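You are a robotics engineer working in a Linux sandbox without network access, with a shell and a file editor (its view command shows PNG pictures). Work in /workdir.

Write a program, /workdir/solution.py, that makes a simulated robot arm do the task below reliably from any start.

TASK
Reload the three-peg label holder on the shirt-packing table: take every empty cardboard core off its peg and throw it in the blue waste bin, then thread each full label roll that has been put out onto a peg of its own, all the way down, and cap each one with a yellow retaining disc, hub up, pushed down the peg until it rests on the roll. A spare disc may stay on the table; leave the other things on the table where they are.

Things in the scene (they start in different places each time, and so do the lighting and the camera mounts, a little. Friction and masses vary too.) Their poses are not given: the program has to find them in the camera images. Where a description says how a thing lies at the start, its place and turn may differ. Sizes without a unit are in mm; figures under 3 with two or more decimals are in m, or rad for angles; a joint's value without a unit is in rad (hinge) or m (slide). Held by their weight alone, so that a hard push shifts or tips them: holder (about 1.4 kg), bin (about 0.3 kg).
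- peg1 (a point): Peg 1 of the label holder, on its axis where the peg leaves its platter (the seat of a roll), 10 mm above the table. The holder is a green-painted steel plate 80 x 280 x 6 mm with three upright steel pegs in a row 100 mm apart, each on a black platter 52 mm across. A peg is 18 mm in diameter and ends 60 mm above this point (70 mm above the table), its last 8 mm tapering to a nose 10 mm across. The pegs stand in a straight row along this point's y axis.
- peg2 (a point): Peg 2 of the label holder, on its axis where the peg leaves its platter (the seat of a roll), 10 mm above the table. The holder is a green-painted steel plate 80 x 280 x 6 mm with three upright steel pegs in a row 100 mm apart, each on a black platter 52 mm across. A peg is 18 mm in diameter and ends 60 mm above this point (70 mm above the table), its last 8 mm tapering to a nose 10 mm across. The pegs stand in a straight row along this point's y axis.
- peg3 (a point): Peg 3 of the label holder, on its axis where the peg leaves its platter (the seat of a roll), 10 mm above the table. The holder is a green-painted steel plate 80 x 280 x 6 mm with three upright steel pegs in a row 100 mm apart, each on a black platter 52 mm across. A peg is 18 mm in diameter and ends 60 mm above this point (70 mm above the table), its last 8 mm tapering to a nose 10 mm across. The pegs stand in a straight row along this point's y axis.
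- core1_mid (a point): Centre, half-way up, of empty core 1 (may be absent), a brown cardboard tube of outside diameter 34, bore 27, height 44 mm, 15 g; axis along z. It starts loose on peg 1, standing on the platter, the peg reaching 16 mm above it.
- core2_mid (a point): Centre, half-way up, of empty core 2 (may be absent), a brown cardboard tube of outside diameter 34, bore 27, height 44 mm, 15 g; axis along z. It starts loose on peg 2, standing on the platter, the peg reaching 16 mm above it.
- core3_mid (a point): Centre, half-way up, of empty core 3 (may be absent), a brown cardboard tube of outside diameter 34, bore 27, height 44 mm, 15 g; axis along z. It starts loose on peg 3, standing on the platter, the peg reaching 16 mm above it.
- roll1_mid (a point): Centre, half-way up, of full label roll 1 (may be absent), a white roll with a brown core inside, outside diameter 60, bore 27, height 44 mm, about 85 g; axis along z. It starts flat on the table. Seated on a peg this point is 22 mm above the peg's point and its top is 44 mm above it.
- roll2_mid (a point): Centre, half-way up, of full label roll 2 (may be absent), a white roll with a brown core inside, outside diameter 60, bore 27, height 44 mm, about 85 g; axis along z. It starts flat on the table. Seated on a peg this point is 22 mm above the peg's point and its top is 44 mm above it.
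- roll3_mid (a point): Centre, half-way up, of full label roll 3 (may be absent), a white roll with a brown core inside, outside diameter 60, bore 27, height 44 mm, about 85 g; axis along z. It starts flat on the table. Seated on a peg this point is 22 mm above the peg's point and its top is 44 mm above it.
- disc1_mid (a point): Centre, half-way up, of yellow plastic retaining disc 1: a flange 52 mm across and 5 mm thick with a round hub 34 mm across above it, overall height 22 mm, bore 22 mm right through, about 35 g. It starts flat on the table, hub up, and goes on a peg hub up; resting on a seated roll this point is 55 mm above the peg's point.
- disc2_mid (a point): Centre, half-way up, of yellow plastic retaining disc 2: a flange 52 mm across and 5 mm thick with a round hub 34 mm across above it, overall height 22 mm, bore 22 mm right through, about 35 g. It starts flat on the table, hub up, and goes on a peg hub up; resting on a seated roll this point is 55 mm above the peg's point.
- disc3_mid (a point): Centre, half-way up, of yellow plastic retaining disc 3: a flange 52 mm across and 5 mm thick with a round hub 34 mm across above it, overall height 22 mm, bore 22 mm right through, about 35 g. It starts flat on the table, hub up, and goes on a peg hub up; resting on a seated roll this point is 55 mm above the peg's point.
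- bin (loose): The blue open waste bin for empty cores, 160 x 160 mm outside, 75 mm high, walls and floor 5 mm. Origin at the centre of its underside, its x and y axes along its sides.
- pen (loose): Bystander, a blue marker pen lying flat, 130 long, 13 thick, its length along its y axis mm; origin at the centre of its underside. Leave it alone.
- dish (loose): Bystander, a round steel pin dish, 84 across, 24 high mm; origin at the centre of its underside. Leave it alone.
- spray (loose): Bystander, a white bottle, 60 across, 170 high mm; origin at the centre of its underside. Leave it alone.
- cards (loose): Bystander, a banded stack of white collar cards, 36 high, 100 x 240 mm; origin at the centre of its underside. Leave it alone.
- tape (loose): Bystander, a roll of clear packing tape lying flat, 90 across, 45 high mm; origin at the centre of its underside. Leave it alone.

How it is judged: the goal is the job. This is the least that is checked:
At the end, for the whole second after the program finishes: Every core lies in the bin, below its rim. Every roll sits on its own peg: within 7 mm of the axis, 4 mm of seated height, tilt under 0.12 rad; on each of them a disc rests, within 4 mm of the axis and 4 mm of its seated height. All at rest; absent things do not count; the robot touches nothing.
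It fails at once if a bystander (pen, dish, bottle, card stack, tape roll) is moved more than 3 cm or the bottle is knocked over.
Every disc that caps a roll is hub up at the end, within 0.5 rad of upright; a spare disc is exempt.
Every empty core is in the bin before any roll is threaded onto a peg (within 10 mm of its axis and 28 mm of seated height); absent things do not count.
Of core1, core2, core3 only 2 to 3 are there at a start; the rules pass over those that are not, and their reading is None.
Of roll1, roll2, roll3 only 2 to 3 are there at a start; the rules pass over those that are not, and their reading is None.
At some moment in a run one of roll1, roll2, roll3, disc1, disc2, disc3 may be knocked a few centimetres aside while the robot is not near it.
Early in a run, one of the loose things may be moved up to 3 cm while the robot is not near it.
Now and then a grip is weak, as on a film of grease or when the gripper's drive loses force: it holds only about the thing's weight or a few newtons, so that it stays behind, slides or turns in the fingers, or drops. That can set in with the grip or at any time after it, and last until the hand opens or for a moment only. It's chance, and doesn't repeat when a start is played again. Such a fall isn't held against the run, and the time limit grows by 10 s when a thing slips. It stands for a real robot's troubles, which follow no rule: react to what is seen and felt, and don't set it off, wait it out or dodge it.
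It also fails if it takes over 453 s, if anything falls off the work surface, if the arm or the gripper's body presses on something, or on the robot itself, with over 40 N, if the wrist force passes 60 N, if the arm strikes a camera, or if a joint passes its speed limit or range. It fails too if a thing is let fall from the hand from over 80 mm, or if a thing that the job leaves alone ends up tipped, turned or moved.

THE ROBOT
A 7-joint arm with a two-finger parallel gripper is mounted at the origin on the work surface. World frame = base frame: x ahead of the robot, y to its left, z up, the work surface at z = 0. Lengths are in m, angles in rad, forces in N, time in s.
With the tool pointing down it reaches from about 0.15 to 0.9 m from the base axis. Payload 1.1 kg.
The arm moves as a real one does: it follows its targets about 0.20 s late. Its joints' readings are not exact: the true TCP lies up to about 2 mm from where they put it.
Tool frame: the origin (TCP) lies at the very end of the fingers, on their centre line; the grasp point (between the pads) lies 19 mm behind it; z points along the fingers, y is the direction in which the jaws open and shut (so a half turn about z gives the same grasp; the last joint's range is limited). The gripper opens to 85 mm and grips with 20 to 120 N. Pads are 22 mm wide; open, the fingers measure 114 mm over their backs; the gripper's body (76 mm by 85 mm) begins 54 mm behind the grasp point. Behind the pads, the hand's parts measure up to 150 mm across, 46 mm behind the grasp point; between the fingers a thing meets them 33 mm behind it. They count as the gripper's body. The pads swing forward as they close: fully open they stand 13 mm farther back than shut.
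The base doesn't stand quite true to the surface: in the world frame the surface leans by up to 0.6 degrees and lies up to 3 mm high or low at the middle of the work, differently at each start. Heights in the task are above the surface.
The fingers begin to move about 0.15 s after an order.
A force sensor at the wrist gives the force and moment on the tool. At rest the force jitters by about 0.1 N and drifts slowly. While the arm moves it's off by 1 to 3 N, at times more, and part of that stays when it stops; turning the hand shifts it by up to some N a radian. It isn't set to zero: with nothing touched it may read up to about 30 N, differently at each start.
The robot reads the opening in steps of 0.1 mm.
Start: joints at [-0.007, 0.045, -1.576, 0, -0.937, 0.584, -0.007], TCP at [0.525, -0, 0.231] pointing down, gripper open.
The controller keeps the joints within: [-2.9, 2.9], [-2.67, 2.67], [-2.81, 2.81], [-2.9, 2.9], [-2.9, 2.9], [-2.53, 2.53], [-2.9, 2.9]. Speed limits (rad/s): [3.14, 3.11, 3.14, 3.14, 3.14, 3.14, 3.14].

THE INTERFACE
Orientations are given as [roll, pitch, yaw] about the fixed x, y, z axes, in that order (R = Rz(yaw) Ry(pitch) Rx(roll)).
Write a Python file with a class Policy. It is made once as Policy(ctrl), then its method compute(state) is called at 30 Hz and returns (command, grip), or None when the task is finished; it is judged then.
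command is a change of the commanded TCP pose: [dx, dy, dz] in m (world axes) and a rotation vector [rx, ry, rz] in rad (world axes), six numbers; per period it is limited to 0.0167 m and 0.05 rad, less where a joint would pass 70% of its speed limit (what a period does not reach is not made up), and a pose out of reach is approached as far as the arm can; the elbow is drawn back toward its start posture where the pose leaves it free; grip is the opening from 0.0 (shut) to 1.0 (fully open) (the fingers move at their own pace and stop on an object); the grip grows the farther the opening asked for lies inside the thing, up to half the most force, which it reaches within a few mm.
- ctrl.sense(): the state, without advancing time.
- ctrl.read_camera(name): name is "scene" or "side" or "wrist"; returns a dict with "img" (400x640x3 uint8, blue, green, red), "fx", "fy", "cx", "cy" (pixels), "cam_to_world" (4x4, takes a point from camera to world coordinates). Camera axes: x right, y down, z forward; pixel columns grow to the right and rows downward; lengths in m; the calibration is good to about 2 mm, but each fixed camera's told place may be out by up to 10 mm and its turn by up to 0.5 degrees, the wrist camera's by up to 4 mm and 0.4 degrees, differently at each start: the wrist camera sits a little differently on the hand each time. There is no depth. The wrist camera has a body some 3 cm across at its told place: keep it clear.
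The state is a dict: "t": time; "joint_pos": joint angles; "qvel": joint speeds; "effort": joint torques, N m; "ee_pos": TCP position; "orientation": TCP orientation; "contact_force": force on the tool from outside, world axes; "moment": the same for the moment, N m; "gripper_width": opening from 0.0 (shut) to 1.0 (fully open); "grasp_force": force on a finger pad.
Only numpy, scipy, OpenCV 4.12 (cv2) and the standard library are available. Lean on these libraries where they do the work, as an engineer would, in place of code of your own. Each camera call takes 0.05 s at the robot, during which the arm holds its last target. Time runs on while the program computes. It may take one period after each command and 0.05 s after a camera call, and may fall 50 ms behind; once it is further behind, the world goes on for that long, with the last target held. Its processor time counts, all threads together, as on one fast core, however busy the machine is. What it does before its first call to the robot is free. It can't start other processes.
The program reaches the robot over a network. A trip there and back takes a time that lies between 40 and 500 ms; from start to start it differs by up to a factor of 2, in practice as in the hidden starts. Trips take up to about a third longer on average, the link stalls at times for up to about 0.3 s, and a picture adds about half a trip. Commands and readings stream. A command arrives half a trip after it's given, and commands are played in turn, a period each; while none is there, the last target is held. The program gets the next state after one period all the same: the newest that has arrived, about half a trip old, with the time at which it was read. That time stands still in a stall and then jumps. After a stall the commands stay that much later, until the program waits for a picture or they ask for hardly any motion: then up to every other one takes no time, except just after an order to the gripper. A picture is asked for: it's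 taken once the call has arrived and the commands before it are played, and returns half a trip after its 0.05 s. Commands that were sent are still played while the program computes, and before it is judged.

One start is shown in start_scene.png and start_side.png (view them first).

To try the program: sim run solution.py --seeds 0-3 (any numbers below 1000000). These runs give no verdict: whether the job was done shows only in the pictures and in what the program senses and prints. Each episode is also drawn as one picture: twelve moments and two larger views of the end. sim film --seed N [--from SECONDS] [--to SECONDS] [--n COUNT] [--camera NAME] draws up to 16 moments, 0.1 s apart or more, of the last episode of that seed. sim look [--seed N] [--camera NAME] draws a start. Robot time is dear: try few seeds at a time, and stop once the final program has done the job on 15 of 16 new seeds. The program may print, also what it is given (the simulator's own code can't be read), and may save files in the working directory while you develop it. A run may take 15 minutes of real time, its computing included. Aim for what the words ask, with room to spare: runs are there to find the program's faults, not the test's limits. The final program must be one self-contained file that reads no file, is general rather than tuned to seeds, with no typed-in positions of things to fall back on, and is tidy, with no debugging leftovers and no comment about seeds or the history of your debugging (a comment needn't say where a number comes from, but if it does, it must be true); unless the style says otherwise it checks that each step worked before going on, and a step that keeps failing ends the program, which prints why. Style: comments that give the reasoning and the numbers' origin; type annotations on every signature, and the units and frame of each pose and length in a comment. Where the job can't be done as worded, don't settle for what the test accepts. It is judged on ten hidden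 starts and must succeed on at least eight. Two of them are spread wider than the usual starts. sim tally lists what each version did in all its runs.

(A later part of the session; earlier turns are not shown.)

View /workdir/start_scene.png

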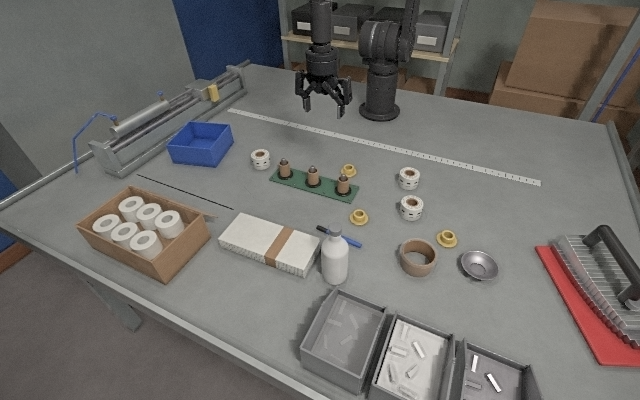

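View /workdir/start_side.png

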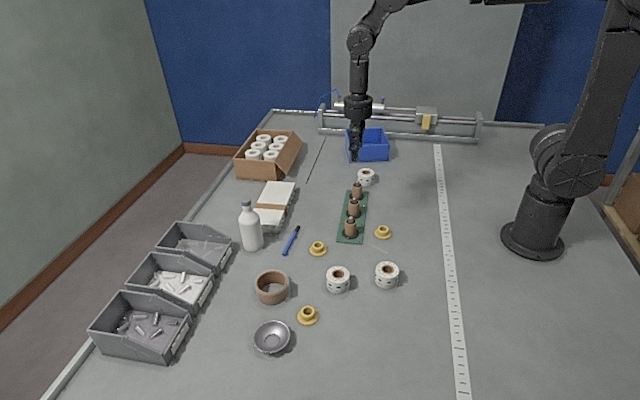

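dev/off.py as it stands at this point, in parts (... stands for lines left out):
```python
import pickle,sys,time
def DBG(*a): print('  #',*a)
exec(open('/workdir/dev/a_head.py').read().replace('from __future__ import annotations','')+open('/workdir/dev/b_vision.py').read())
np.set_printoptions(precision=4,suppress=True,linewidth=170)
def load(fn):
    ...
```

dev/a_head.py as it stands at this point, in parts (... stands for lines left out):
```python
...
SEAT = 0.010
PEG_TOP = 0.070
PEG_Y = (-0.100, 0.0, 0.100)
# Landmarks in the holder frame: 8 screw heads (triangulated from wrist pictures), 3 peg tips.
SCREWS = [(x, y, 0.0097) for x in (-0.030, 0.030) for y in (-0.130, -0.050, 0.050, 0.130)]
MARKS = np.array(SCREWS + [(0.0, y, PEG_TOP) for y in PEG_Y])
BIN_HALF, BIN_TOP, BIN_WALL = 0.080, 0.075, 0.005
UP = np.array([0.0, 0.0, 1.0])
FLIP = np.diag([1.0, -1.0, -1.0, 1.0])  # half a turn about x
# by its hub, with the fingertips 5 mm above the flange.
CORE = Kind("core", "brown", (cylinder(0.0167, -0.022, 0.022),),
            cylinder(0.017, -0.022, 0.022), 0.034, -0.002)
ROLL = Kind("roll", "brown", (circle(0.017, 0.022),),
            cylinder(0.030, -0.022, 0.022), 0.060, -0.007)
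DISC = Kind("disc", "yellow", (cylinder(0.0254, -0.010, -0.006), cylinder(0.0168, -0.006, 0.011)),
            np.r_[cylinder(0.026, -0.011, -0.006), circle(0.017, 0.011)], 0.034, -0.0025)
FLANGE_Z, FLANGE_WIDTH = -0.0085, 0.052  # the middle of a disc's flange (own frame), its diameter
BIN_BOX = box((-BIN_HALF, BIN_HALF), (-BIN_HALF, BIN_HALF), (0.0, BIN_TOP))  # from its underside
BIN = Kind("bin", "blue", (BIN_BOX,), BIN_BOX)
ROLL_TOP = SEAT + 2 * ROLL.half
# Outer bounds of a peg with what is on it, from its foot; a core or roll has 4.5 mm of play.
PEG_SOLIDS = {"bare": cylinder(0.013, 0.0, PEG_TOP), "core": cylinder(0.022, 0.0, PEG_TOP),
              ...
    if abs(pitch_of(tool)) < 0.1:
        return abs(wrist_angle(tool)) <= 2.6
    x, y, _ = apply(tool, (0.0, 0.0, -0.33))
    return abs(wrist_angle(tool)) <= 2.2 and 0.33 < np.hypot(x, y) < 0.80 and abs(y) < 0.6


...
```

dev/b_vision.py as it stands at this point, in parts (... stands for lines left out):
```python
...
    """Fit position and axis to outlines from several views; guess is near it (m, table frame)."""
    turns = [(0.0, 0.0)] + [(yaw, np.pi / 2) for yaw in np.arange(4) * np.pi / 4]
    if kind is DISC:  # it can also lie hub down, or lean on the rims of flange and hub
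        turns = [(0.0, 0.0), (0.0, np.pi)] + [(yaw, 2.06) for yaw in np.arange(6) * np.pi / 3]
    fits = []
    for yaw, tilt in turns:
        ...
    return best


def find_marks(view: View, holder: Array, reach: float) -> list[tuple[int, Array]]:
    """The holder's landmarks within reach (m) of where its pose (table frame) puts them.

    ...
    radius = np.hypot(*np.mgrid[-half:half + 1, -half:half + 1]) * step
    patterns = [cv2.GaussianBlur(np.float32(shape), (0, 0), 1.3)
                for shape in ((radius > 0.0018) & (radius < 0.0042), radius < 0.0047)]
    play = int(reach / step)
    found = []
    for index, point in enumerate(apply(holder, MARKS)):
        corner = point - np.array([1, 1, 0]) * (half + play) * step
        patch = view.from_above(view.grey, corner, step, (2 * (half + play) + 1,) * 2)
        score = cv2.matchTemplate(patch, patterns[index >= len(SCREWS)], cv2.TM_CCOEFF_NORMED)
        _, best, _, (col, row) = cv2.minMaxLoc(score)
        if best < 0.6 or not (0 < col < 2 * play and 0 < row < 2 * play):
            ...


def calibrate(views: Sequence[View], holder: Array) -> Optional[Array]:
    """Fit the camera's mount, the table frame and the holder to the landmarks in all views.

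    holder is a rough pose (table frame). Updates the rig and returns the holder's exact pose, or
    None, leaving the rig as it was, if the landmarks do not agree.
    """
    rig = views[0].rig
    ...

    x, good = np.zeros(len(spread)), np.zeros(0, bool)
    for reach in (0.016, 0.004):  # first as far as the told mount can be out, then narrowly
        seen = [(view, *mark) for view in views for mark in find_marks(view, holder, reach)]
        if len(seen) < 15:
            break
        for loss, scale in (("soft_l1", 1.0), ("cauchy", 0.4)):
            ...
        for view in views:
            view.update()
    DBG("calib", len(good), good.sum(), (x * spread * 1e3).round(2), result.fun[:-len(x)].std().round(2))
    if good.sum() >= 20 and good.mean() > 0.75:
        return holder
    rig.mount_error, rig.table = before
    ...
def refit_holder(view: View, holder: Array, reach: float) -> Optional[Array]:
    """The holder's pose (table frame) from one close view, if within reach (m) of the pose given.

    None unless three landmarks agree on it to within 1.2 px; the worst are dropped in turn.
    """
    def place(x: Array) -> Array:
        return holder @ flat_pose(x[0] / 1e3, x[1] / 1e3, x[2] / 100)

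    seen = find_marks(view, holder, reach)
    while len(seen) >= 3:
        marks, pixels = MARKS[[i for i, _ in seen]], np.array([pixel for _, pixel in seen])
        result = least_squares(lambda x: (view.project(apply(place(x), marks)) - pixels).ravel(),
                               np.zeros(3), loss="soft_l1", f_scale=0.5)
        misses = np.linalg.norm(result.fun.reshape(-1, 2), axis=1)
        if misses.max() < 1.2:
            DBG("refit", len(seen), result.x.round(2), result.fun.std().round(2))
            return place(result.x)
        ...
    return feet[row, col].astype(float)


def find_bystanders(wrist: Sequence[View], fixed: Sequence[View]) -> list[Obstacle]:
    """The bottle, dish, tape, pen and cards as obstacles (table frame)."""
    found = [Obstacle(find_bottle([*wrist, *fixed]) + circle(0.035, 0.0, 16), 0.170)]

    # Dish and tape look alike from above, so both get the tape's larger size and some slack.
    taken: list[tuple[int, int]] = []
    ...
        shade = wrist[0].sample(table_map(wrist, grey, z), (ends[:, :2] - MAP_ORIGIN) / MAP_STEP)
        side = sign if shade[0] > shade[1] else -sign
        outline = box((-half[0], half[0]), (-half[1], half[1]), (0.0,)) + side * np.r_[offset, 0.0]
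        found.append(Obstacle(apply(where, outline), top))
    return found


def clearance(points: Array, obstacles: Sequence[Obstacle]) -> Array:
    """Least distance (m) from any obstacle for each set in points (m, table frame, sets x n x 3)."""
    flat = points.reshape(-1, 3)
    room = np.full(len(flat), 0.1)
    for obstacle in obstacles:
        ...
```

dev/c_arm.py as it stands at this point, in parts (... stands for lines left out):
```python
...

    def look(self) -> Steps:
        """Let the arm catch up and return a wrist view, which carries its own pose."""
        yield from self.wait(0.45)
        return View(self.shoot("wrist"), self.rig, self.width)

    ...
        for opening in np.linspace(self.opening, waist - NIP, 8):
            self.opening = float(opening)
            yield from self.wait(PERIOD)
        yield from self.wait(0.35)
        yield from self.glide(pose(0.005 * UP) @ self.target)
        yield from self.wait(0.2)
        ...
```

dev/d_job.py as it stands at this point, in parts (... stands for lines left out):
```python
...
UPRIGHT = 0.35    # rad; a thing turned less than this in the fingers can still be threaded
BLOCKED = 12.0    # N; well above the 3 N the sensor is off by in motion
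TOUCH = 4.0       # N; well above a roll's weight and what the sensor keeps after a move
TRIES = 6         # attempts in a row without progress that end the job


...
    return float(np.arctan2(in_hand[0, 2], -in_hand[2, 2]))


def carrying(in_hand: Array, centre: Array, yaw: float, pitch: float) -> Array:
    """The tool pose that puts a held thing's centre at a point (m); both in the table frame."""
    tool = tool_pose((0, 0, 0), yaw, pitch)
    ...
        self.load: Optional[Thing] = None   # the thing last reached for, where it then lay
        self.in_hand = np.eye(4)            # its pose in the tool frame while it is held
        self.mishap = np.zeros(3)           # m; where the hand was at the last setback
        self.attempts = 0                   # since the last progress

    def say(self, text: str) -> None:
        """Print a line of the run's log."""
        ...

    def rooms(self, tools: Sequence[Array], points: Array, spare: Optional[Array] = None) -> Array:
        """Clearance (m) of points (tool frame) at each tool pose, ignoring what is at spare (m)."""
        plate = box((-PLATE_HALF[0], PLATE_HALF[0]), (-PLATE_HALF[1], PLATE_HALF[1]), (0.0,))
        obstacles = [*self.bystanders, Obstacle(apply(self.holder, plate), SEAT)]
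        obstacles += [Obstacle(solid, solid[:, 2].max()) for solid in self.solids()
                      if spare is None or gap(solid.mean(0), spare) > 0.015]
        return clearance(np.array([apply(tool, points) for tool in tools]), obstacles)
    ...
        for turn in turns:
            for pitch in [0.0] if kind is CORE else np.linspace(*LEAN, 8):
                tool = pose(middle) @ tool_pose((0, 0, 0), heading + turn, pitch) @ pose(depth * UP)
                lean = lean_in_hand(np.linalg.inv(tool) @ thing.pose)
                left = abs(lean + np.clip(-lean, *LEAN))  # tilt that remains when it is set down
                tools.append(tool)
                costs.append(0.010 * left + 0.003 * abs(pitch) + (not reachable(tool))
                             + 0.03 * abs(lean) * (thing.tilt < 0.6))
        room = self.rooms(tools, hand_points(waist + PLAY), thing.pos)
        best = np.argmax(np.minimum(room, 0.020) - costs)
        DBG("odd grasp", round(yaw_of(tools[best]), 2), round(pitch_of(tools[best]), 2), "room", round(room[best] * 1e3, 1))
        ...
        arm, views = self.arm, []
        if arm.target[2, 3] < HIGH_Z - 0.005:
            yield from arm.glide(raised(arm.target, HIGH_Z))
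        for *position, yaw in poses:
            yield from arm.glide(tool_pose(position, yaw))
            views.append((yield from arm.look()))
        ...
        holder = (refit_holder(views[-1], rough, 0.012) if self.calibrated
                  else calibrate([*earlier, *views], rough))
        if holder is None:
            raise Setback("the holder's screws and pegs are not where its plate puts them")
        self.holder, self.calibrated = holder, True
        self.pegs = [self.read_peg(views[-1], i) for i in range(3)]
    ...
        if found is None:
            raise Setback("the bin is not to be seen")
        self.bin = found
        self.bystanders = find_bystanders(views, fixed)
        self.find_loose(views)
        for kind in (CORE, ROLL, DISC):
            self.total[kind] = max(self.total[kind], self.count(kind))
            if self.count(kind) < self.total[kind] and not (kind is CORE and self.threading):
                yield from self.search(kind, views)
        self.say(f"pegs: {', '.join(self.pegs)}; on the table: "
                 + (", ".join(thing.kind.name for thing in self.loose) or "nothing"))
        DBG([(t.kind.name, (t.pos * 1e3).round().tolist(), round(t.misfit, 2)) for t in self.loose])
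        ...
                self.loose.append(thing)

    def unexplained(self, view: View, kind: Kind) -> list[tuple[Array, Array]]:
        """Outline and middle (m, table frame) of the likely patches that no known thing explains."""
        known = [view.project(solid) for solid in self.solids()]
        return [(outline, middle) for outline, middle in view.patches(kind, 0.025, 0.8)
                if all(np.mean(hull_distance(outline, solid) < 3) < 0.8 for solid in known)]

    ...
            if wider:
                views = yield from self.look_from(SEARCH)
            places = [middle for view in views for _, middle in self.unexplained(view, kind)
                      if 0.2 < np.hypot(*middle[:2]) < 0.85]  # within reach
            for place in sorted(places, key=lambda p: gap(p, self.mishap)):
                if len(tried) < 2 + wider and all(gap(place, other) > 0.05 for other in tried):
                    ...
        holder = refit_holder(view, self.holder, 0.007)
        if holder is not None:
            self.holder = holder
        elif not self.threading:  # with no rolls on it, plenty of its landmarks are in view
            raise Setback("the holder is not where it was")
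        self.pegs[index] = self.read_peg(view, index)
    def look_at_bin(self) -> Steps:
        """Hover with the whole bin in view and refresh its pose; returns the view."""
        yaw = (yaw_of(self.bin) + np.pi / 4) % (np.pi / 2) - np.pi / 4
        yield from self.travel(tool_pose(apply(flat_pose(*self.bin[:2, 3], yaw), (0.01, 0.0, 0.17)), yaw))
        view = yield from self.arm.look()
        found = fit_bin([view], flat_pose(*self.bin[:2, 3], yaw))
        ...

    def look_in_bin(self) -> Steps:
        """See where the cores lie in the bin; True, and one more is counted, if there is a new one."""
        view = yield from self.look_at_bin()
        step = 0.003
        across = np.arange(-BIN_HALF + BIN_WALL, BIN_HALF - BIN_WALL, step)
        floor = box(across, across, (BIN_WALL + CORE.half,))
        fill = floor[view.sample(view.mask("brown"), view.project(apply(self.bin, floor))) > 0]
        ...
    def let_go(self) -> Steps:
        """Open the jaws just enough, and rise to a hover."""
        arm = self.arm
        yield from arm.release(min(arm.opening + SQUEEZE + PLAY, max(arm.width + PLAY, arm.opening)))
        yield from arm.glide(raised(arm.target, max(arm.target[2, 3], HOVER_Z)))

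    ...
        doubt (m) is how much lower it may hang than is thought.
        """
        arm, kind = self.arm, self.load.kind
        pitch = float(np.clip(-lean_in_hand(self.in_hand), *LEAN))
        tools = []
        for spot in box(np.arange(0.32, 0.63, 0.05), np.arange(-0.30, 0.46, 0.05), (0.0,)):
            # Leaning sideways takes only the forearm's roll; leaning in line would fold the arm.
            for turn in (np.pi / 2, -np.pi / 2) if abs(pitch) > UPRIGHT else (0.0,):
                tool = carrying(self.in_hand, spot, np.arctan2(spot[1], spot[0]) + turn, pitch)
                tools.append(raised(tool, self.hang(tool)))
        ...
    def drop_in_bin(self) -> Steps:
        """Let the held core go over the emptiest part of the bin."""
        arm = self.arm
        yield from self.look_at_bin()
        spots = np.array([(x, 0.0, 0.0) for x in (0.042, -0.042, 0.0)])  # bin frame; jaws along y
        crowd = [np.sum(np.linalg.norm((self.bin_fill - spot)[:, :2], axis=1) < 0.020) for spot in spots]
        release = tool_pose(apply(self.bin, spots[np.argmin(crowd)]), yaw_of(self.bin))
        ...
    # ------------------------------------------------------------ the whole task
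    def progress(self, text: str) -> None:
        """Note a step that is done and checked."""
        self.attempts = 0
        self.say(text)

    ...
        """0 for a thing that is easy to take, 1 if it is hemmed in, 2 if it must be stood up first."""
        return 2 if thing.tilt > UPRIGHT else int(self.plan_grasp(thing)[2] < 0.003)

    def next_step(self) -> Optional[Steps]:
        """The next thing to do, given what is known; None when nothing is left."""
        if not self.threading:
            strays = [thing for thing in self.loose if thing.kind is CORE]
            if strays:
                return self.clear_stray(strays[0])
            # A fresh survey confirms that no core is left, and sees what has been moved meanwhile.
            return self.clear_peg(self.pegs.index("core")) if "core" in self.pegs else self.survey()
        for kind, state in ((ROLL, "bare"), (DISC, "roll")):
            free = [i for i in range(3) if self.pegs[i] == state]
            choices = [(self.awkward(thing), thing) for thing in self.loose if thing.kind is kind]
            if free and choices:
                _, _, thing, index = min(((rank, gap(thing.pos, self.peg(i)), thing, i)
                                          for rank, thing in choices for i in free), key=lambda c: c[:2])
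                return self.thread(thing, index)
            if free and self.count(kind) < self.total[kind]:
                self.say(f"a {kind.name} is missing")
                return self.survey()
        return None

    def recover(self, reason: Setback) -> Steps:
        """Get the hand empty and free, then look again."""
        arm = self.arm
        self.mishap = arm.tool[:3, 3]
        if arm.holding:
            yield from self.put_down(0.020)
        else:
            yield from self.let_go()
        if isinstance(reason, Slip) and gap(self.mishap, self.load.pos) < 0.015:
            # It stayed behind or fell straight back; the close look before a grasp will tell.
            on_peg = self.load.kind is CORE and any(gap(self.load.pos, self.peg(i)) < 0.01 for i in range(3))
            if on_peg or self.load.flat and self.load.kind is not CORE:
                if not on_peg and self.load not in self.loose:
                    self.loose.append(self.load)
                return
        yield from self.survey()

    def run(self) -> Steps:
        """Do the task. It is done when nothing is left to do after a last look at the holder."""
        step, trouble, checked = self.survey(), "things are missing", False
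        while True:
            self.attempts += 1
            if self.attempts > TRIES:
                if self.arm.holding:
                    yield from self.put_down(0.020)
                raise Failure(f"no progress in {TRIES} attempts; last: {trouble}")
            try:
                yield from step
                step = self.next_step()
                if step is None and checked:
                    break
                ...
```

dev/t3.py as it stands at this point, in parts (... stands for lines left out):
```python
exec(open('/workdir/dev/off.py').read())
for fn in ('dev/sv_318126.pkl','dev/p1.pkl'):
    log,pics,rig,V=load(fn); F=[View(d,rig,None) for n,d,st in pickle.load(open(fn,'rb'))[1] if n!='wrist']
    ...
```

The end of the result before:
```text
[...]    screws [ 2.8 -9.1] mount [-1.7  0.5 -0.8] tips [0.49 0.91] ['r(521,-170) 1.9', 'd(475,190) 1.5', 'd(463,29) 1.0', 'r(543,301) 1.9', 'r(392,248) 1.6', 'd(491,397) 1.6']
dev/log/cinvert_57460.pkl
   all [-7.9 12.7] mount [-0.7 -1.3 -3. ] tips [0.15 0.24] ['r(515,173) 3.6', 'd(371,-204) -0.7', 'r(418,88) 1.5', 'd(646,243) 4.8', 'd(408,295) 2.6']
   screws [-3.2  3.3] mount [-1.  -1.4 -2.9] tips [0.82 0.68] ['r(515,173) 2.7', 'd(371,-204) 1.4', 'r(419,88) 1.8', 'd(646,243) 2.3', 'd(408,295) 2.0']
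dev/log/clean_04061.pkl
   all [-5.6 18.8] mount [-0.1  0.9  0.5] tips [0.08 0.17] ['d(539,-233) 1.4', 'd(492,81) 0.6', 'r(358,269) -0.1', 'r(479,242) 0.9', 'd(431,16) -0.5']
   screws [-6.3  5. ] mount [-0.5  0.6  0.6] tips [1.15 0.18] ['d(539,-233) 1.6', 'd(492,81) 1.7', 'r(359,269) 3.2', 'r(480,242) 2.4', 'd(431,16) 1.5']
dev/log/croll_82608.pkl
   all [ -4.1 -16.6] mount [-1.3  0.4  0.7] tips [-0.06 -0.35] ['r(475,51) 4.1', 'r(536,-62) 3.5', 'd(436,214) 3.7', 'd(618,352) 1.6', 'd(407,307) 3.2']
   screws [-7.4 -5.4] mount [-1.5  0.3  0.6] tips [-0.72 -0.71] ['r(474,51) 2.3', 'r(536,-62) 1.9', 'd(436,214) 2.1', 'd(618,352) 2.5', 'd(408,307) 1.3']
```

```bash
cd /workdir; python3 - <<'E'
def rep(s,a,b):
    assert s.count(a)==1,(s.count(a),a); return s.replace(a,b)
s=open('dev/a_head.py').read()
a=s.index('# Landmarks in the holder'); b=s.index('BIN_HALF, BIN_TOP')
s=s[:a]+'''# The plate's eight screw heads (holder frame), triangulated from wrist pictures. They are the
# landmarks because they look the same in any light; the highlight on a peg's tip wanders by 1 mm.
SCREWS = np.array([(x, y, 0.0078) for x in (-0.030, 0.030) for y in (-0.130, -0.050, 0.050, 0.130)])
'''+s[b:]
s=rep(s,"circle(0.017, 0.022),)","circle(0.0168, 0.022),)")
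s=rep(s,"cylinder(0.0254, -0.010, -0.006), cylinder(0.0168","cylinder(0.0253, -0.010, -0.006), cylinder(0.0166")
s=rep(s,"FLANGE_Z, FLANGE_WIDTH = -0.0085, 0.052  # the middle of a disc's flange (own frame), its diameter","FLANGE_Z = -0.0085    # the middle of a disc's flange, own frame\nFLANGE_WAIST = 0.050  # the pads sink into its thin rim, so it grips 2 mm narrower than it is\nDISC_LEANING = 2.1    # rad; a disc's tilt when it rests on the rims of both flange and hub")
s=rep(s,"ROLL_TOP = ","PLATE = box((-PLATE_HALF[0], PLATE_HALF[0]), (-PLATE_HALF[1], PLATE_HALF[1]), (0.0, SEAT))\nROLL_TOP = ")
s=rep(s,'''    return abs(wrist_angle(tool)) <= 2.2 and 0.33 < np.hypot(x, y) < 0.80 and abs(y) < 0.6''','''    turn = wrist_angle(flat_pose(x, y, yaw_of(tool)))
    return abs(turn) <= 2.1 and 0.33 < np.hypot(x, y) < 0.80 and abs(y) < 0.6''')
open('dev/a_head.py','w').write(s)

s=open('dev/b_vision.py').read()
s=rep(s,"(yaw, 2.06)","(yaw, DISC_LEANING)")
a=s.index('def find_marks'); b=s.index('    play = int(reach / step)')
s=s[:a]+'''def find_screws(view: View, holder: Array, reach: float) -> list[tuple[int, Array]]:
    """The holder's screws within reach (m) of where its pose (table frame) puts them.

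    Returns (index into SCREWS, pixel) for each. A head shows as a bright ring, whose radii were
    read from wrist pictures.
    """
    step, half = 0.0004, 18  # m a cell; the pattern's half size in cells
    radius = np.hypot(*np.mgrid[-half:half + 1, -half:half + 1]) * step
    pattern = cv2.GaussianBlur(np.float32((radius > 0.0018) & (radius < 0.0042)), (0, 0), 1.3)
'''+s[b:]
s=s.replace("patterns[index >= len(SCREWS)]","pattern").replace("MARKS","SCREWS").replace("find_marks","find_screws")
s=rep(s,"len(seen) < 15","len(seen) < 12"); s=rep(s,"good.sum() >= 20","good.sum() >= 12")
s=rep(s,"to the landmarks in all views","to the screws in all views"); s=rep(s,"if the landmarks do not agree","if the sightings do not agree")
s=rep(s,"None unless three landmarks agree on it to within 1.2 px; the worst are dropped in turn.","Screws more than 1.2 px off are dropped in turn. It takes three to show a real move; two can\n    only confirm the pose to 2 mm. With fewer the answer is None.")
s=rep(s,"while len(seen) >= 3:","while len(seen) >= 2:")
s=rep(s,"if misses.max() < 1.2:","if misses.max() < 1.2 and (len(seen) > 2 or np.abs(result.x).max() < 2.0):")
s=rep(s,'''def find_bystanders(wrist: Sequence[View], fixed: Sequence[View]) -> list[Obstacle]:
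    """The bottle, dish, tape, pen and cards as obstacles (table frame)."""
    found = [Obstacle(find_bottle([*wrist, *fixed]) + circle(0.035, 0.0, 16), 0.170)]
''','''def find_bystanders(wrist: Sequence[View], fixed: Sequence[View],
                    known: Sequence[Array]) -> list[Obstacle]:
    """The dish, tape, pen, cards and bottle as obstacles; known is the solids of all the rest.

    Everything is in m in the table frame. The known solids are left hidden in the views.
    """
    found = []
''')
s=rep(s,'''        found.append(Obstacle(apply(where, outline), top))
    return found''','''        found.append(Obstacle(apply(where, outline), top))

    # A roll is as wide as the bottle, and several in a row could pass for it.
    for view in (*wrist, *fixed):
        for solid in known:
            view.hide(solid)
    return found + [Obstacle(find_bottle([*wrist, *fixed]) + circle(0.035, 0.0, 16), 0.170)]''')
open('dev/b_vision.py','w').write(s)

s=open('dev/c_arm.py').read()
s=rep(s,"yield from self.wait(0.35)","yield from self.wait(0.45)")
open('dev/c_arm.py','w').write(s)

s=open('dev/d_job.py').read()
s=s.replace("FLANGE_WIDTH","FLANGE_WAIST")
s=rep(s,"TRIES = 6         # attempts in a row without progress that end the job","TRIES = 10        # steps in a row without progress that end the job; a setback takes two\nSEARCHES = 2      # surveys in a row that may be spent on a missing thing")
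s=rep(s,'''def carrying(''','''def righting(thing: Thing, in_hand: Array) -> tuple[float, float]:
    """The pitch (rad) at which to set a held thing down, and how far (rad) that falls short.

    The hand can't lean far enough to right an upside-down disc at once, so the first pass lays
    it on its side.
    """
    lean = lean_in_hand(in_hand)
    aim = np.sign(lean) * DISC_LEANING if thing.tilt > 2.6 else 0.0
    pitch = float(np.clip(aim - lean, *LEAN))
    return pitch, float(abs(lean + pitch - aim))


def carrying(''')
s=rep(s,'''                lean = lean_in_hand(np.linalg.inv(tool) @ thing.pose)
                left = abs(lean + np.clip(-lean, *LEAN))  # tilt that remains when it is set down
                tools.append(tool)
                costs.append(0.010 * left + 0.003 * abs(pitch) + (not reachable(tool))
                             + 0.03 * abs(lean) * (thing.tilt < 0.6))
''','''                in_hand = np.linalg.inv(tool) @ thing.pose
                short = abs(lean_in_hand(in_hand)) if thing.tilt < 0.6 else righting(thing, in_hand)[1]
                tools.append(tool)
                # Costs are in m of room given up; a shortfall over 0.8 rad would topple back.
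                costs.append(0.02 * short + 0.004 * abs(pitch) + 0.05 * (short > 0.8) + (not reachable(tool)))
''')
s=rep(s,"pitch = float(np.clip(-lean_in_hand(self.in_hand), *LEAN))","pitch, _ = righting(self.load, self.in_hand)")
s=rep(s,"for turn in (np.pi / 2, -np.pi / 2) if","for turn in (1.2, -1.2) if")
s=rep(s,'''        plate = box((-PLATE_HALF[0], PLATE_HALF[0]), (-PLATE_HALF[1], PLATE_HALF[1]), (0.0,))
        obstacles = [*self.bystanders, Obstacle(apply(self.holder, plate), SEAT)]
''','''        obstacles = [*self.bystanders, Obstacle(apply(self.holder, PLATE), SEAT)]
''')
s=rep(s,'''        self.bystanders = find_bystanders(views, fixed)
''','')
s=rep(s,'''        self.say(f"pegs: {', '.join(self.pegs)}; on the table: "''','''        self.bystanders = find_bystanders(views, fixed, [*self.solids(), apply(self.holder, PLATE)])
        self.say(f"pegs: {', '.join(self.pegs)}; on the table: "''')
s=rep(s,'''        for *position, yaw in poses:''','''        arm.opening = FULL_OPENING  # the fingers hide least when wide apart
        for *position, yaw in poses:''')
s=rep(s,'''        known = [view.project(solid) for solid in self.solids()]
''','''        known = [apply(t.pose, t.kind.solid) for t in self.loose if t.kind.colour == kind.colour]
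        known += [self.peg(i) + PEG_SOLIDS[state] for i, state in enumerate(self.pegs)
                  if kind is not DISC or state == "capped"]
        known = [view.project(solid) for solid in (*known, apply(self.bin, BIN.solid))]
''')
s=rep(s,"that no known thing explains","that nothing known explains")
s=rep(s,"< 0.85]  # within reach","< 0.8]  # within reach")
s=rep(s,"(0.01, 0.0, 0.17)","(-0.01, 0.0, 0.17)")
s=rep(s,"arm.release(min(arm.opening + SQUEEZE + PLAY, max(arm.width + PLAY, arm.opening)))","arm.release(arm.width + PLAY)")
s=rep(s,'''        yield from self.look_at_bin()
        spots''','''        yield from self.look_at_bin()
        yield from arm.arrive()
        spots''')
s=rep(s,"plenty of its landmarks","plenty of its screws"); s=rep(s,"the holder's screws and pegs are","the holder's screws are")
s=rep(s,'''        self.attempts = 0                   # since the last progress
''','''        self.attempts = 0                   # steps since the last progress
        self.searches = 0                   # surveys for a missing thing since then
''')
s=rep(s,'''        self.attempts = 0
        self.say(text)''','''        self.attempts = self.searches = 0
        self.say(text)''')
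a=s.index('    def next_step'); b=s.index('    def run(')
s=s[:a]+'''    def next_step(self) -> Optional[Steps]:
        """The next thing to do, given what is known; None when nothing is left."""
        if not self.threading:
            strays = [thing for thing in self.loose if thing.kind is CORE]
            if strays:
                return self.clear_stray(strays[0])
            if "core" in self.pegs:
                return self.clear_peg(self.pegs.index("core"))
            if self.binned < self.total[CORE]:
                return self.look_again(CORE)
            return self.survey()  # confirms that no core is left, and sees what has been moved
        for kind, state in ((ROLL, "bare"), (DISC, "roll")):
            choices = [(self.awkward(thing), thing) for thing in self.loose if thing.kind is kind]
            pairs = [(rank, gap(thing.pos, self.peg(i)), thing, i)
                     for rank, thing in choices for i in range(3) if self.pegs[i] == state]
            if pairs:
                return self.thread(*min(pairs, key=lambda pair: pair[:2])[2:])
        if "roll" in self.pegs:
            return self.look_again(DISC)
        if "bare" in self.pegs and self.count(ROLL) < self.total[ROLL]:
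            return self.look_again(ROLL)
        return None

    def look_again(self, kind: Kind) -> Steps:
        """Survey once more for a thing that is needed and was not found."""
        self.searches += 1
        if self.searches > SEARCHES:
            raise Failure(f"a {kind.name} is nowhere to be seen")
        yield from self.survey()

    def recover(self, reason: Setback) -> Steps:
        """Get the hand empty and free, then look again as widely as is needed."""
        arm, thing = self.arm, self.load
        self.mishap = arm.tool[:3, 3]
        yield from self.put_down(0.020) if arm.holding else self.let_go()
        if isinstance(reason, Slip) and gap(self.mishap, thing.pos) < 0.015:
            # It stayed behind or fell straight back. What stood on a peg or flat on the table
            # gets a close look before each grasp anyway; anything else is inspected now.
            if thing.kind is CORE and any(gap(thing.pos, self.peg(i)) < 0.01 for i in range(3)):
                return
            self.loose = [other for other in self.loose if other is not thing]
            if thing.kind is CORE or not thing.flat:
                thing = yield from self.inspect(thing.kind, thing.pos)
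            if thing is not None:
                self.loose.append(thing)
                return
        yield from self.survey()

'''+s[b:]
open('dev/d_job.py','w').write(s)
E
cat > dev/t8.py <<'E'
exec(open('/workdir/dev/off.py').read())
import glob
exec(open('/workdir/dev/c_arm.py').read()+open('/workdir/dev/d_job.py').read())
ims=[]
for fn in sorted(glob.glob(sys.argv[1])):
    log,rig,V,H,B=load2(fn); W=[v for v in V[1:10] if v.on_wrist]; print(fn)
    rig.mount_error=np.eye(4);rig.table=np.eye(4)
    for v in V:v.update()
    H=calibrate(W,find_rectangle(W[:5],'green',.006,(.08,.28),.3))
    for v in V:v.update()
    j=Job.__new__(Job); j.holder=H; j.bin=fit_bin(W[:5],find_rectangle(W[:5],'blue',.0375,(.18,.18),.3)); j.pegs=['core']*3; j.find_loose(W[:5])
    print([(t.kind.name,round(t.misfit,2)) for t in j.loose])
    a=np.dstack([table_map(W[:5],[v.image[...,k] for v in W[:5]],.03) for k in range(3)]); a=(a*255).clip(0,255).astype(np.uint8)
    O=find_bystanders(W[:5],V[2:4],[*j.solids(),apply(H,PLATE)])
    for o in O: cv2.polylines(a,[cv2.convexHull(((o.corners[:,:2]-MAP_ORIGIN)/MAP_STEP).astype(np.int32))],True,(0,0,255))
    ims.append(a[50:680,30:])
    dz={ROLL:[],DISC:[]}
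    for v in V[10:]:
        if v.on_wrist and .1<v.tool[2,3]<.125 and v.st['grasp_force']==0:
            for k in dz:
                for t in find_upright(v,k,0,True):
                    if gap(t.pos,v.tool[:3,3])<.01 and t.misfit<.6:
                        z=t.pos[2]-k.half; dz[k].append(round(float(z-(0 if z<.006 else .01 if k is ROLL else .054))*1e3,1))
    print(list(dz.values()))
while len(ims)%4: ims.append(ims[0]*0)
cv2.imwrite('dev/m.png',np.vstack([np.hstack(ims[i:i+4]) for i in range(0,len(ims),4)]))
E
python3 dev/t8.py 'dev/log/*'
```

View /workdir/dev/m.png

```text
dev/log/a_25805.pkl
  # calib 35 35 [ 2.04 -1.68 -0.01  0.45 -0.01  6.76 -0.    0.47  6.01 -0.65 -0.56  0.13] 0.14
  # bin 1 [ 0.4939 -0.3954] 0.218 1.22
[('roll', 0.1), ('roll', 0.15), ('roll', 0.15), ('disc', 0.16), ('disc', 0.16), ('disc', 0.2)]
  # bottle [0.75 0.23 0.  ] 2.2102234 1.1614158 [0.72  0.285 0.   ]
[[0.9, 1.1, 1.0, 1.5, -0.6, 0.3], [1.4, -0.7, 0.7, -1.1, 0.3, -1.6]]
dev/log/a_55145.pkl
  # calib 37 37 [-1.6  -2.41 -2.69 -1.28 -1.91  1.96 -0.94  5.57 -1.44 -0.12 -0.28  0.1 ] 0.14
  # bin 1 [ 0.4649 -0.3961] 1.221 1.42
[('roll', 0.11), ('roll', 0.14), ('roll', 0.15), ('disc', 0.2), ('disc', 0.2), ('disc', 0.24)]
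  # bottle [0.78  0.195 0.   ] 2.809481 1.3987017 [0.785 0.255 0.   ]
[[1.0, 1.4, 1.0, 1.4, -0.6, 0.0], [2.0, -0.5, 1.6, -1.0, 1.2, -1.7]]
dev/log/b_01470.pkl
  # calib 39 39 [ 0.57 -1.24 -0.05 -0.53 -2.68  1.14 -0.09 -0.45  2.35 -0.32 -0.95 -0.91] 0.15
  # bin 1 [ 0.5654 -0.3973] -0.152 1.55
[('disc', 0.12), ('disc', 0.14), ('disc', 0.15), ('roll', 0.19), ('roll', 0.2), ('roll', 0.22)]
  # bottle [0.77 0.19 0.  ] 2.6330724 1.2020483 [0.8  0.14 0.  ]
[[-0.9, -0.8, 0.4, 0.9, 0.1, 0.5], [0.6, -0.9, 0.6, -0.9, -0.5, -1.8]]
dev/log/b_36657.pkl
  # calib 37 37 [-1.29 -2.48 -3.41 -0.37 -5.94  3.14 -2.19 -3.66 -5.03 -0.17  0.31 -3.09] 0.16
  # bin 1 [ 0.3858 -0.3977] 1.278 0.43
[('roll', 0.09), ('roll', 0.1), ('disc', 0.11), ('roll', 0.15), ('disc', 0.16), ('disc', 0.18)]
  # bottle [0.75 0.22 0.  ] 2.1961913 1.2074821 [0.785 0.17  0.   ]
[[-0.5, -0.3, 0.5, 0.9, 1.4, 1.2], [0.6, -1.0, -0.7, -1.8, 1.3, -0.8]]
dev/log/b_94981.pkl
  # calib 28 28 [-1.66  0.18  0.06  0.41  2.87  6.02 -0.37  2.79 -9.16  0.66 -0.32  1.49] 0.16
  # bin 1 [ 0.353  -0.4068] 1.304 0.72
[('roll', 0.1), ('roll', 0.11), ('disc', 0.14), ('roll', 0.16), ('disc', 0.16), ('disc', 0.2)]
  # bottle [0.75 0.23 0.  ] 2.4132478 1.0582743 [0.78 0.18 0.  ]
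[[-1.0, 0.3, -2.5, -1.0, -1.2, -0.0], [0.2, -1.0, 0.3, -1.3, -0.9, -2.1]]
dev/log/cinvert_57460.pkl
  # calib 36 36 [-1.   -1.79 -1.92 -4.64 -2.23  8.21 -1.07 -3.24  3.33 -0.02 -0.11 -7.73] 0.14
  # bin 2 [ 0.4274 -0.3663] 0.277 3.93
[('roll', 0.11), ('disc', 0.11), ('roll', 0.14), ('disc', 0.15), ('disc', 0.21)]
  # bottle [0.765 0.22  0.   ] 2.4525752 1.1297777 [0.55  0.195 0.   ]
[[], [2.1]]
dev/log/clean_04061.pkl
  # calib 27 27 [-0.46  0.33  1.54 -2.2  -4.52  4.68  1.04 -6.33  4.95  0.39 -0.23 -1.59] 0.15
  # bin 2 [ 0.3874 -0.3593] 1.263 0.95
[('roll', 0.11), ('roll', 0.11), ('disc', 0.11), ('disc', 0.13), ('disc', 0.17)]
  # bottle [0.78 0.16 0.  ] 1.7283509 1.0459723 [0.545 0.275 0.   ]
[[], [1.7]]
dev/log/croll_82608.pkl
  # calib 33 33 [-1.49  0.01  1.56  2.85  1.89  7.11  0.91 -7.44 -5.36  1.08 -0.4  12.47] 0.15
  # bin 2 [ 0.462  -0.3635] 0.397 1.97
[('roll', 0.08), ('roll', 0.11), ('disc', 0.14), ('disc', 0.15), ('disc', 0.18)]
  # bottle [0.745 0.2   0.   ] 2.2595882 1.3907943 [0.785 0.155 0.   ]
[[0.1, -0.6], []]
```

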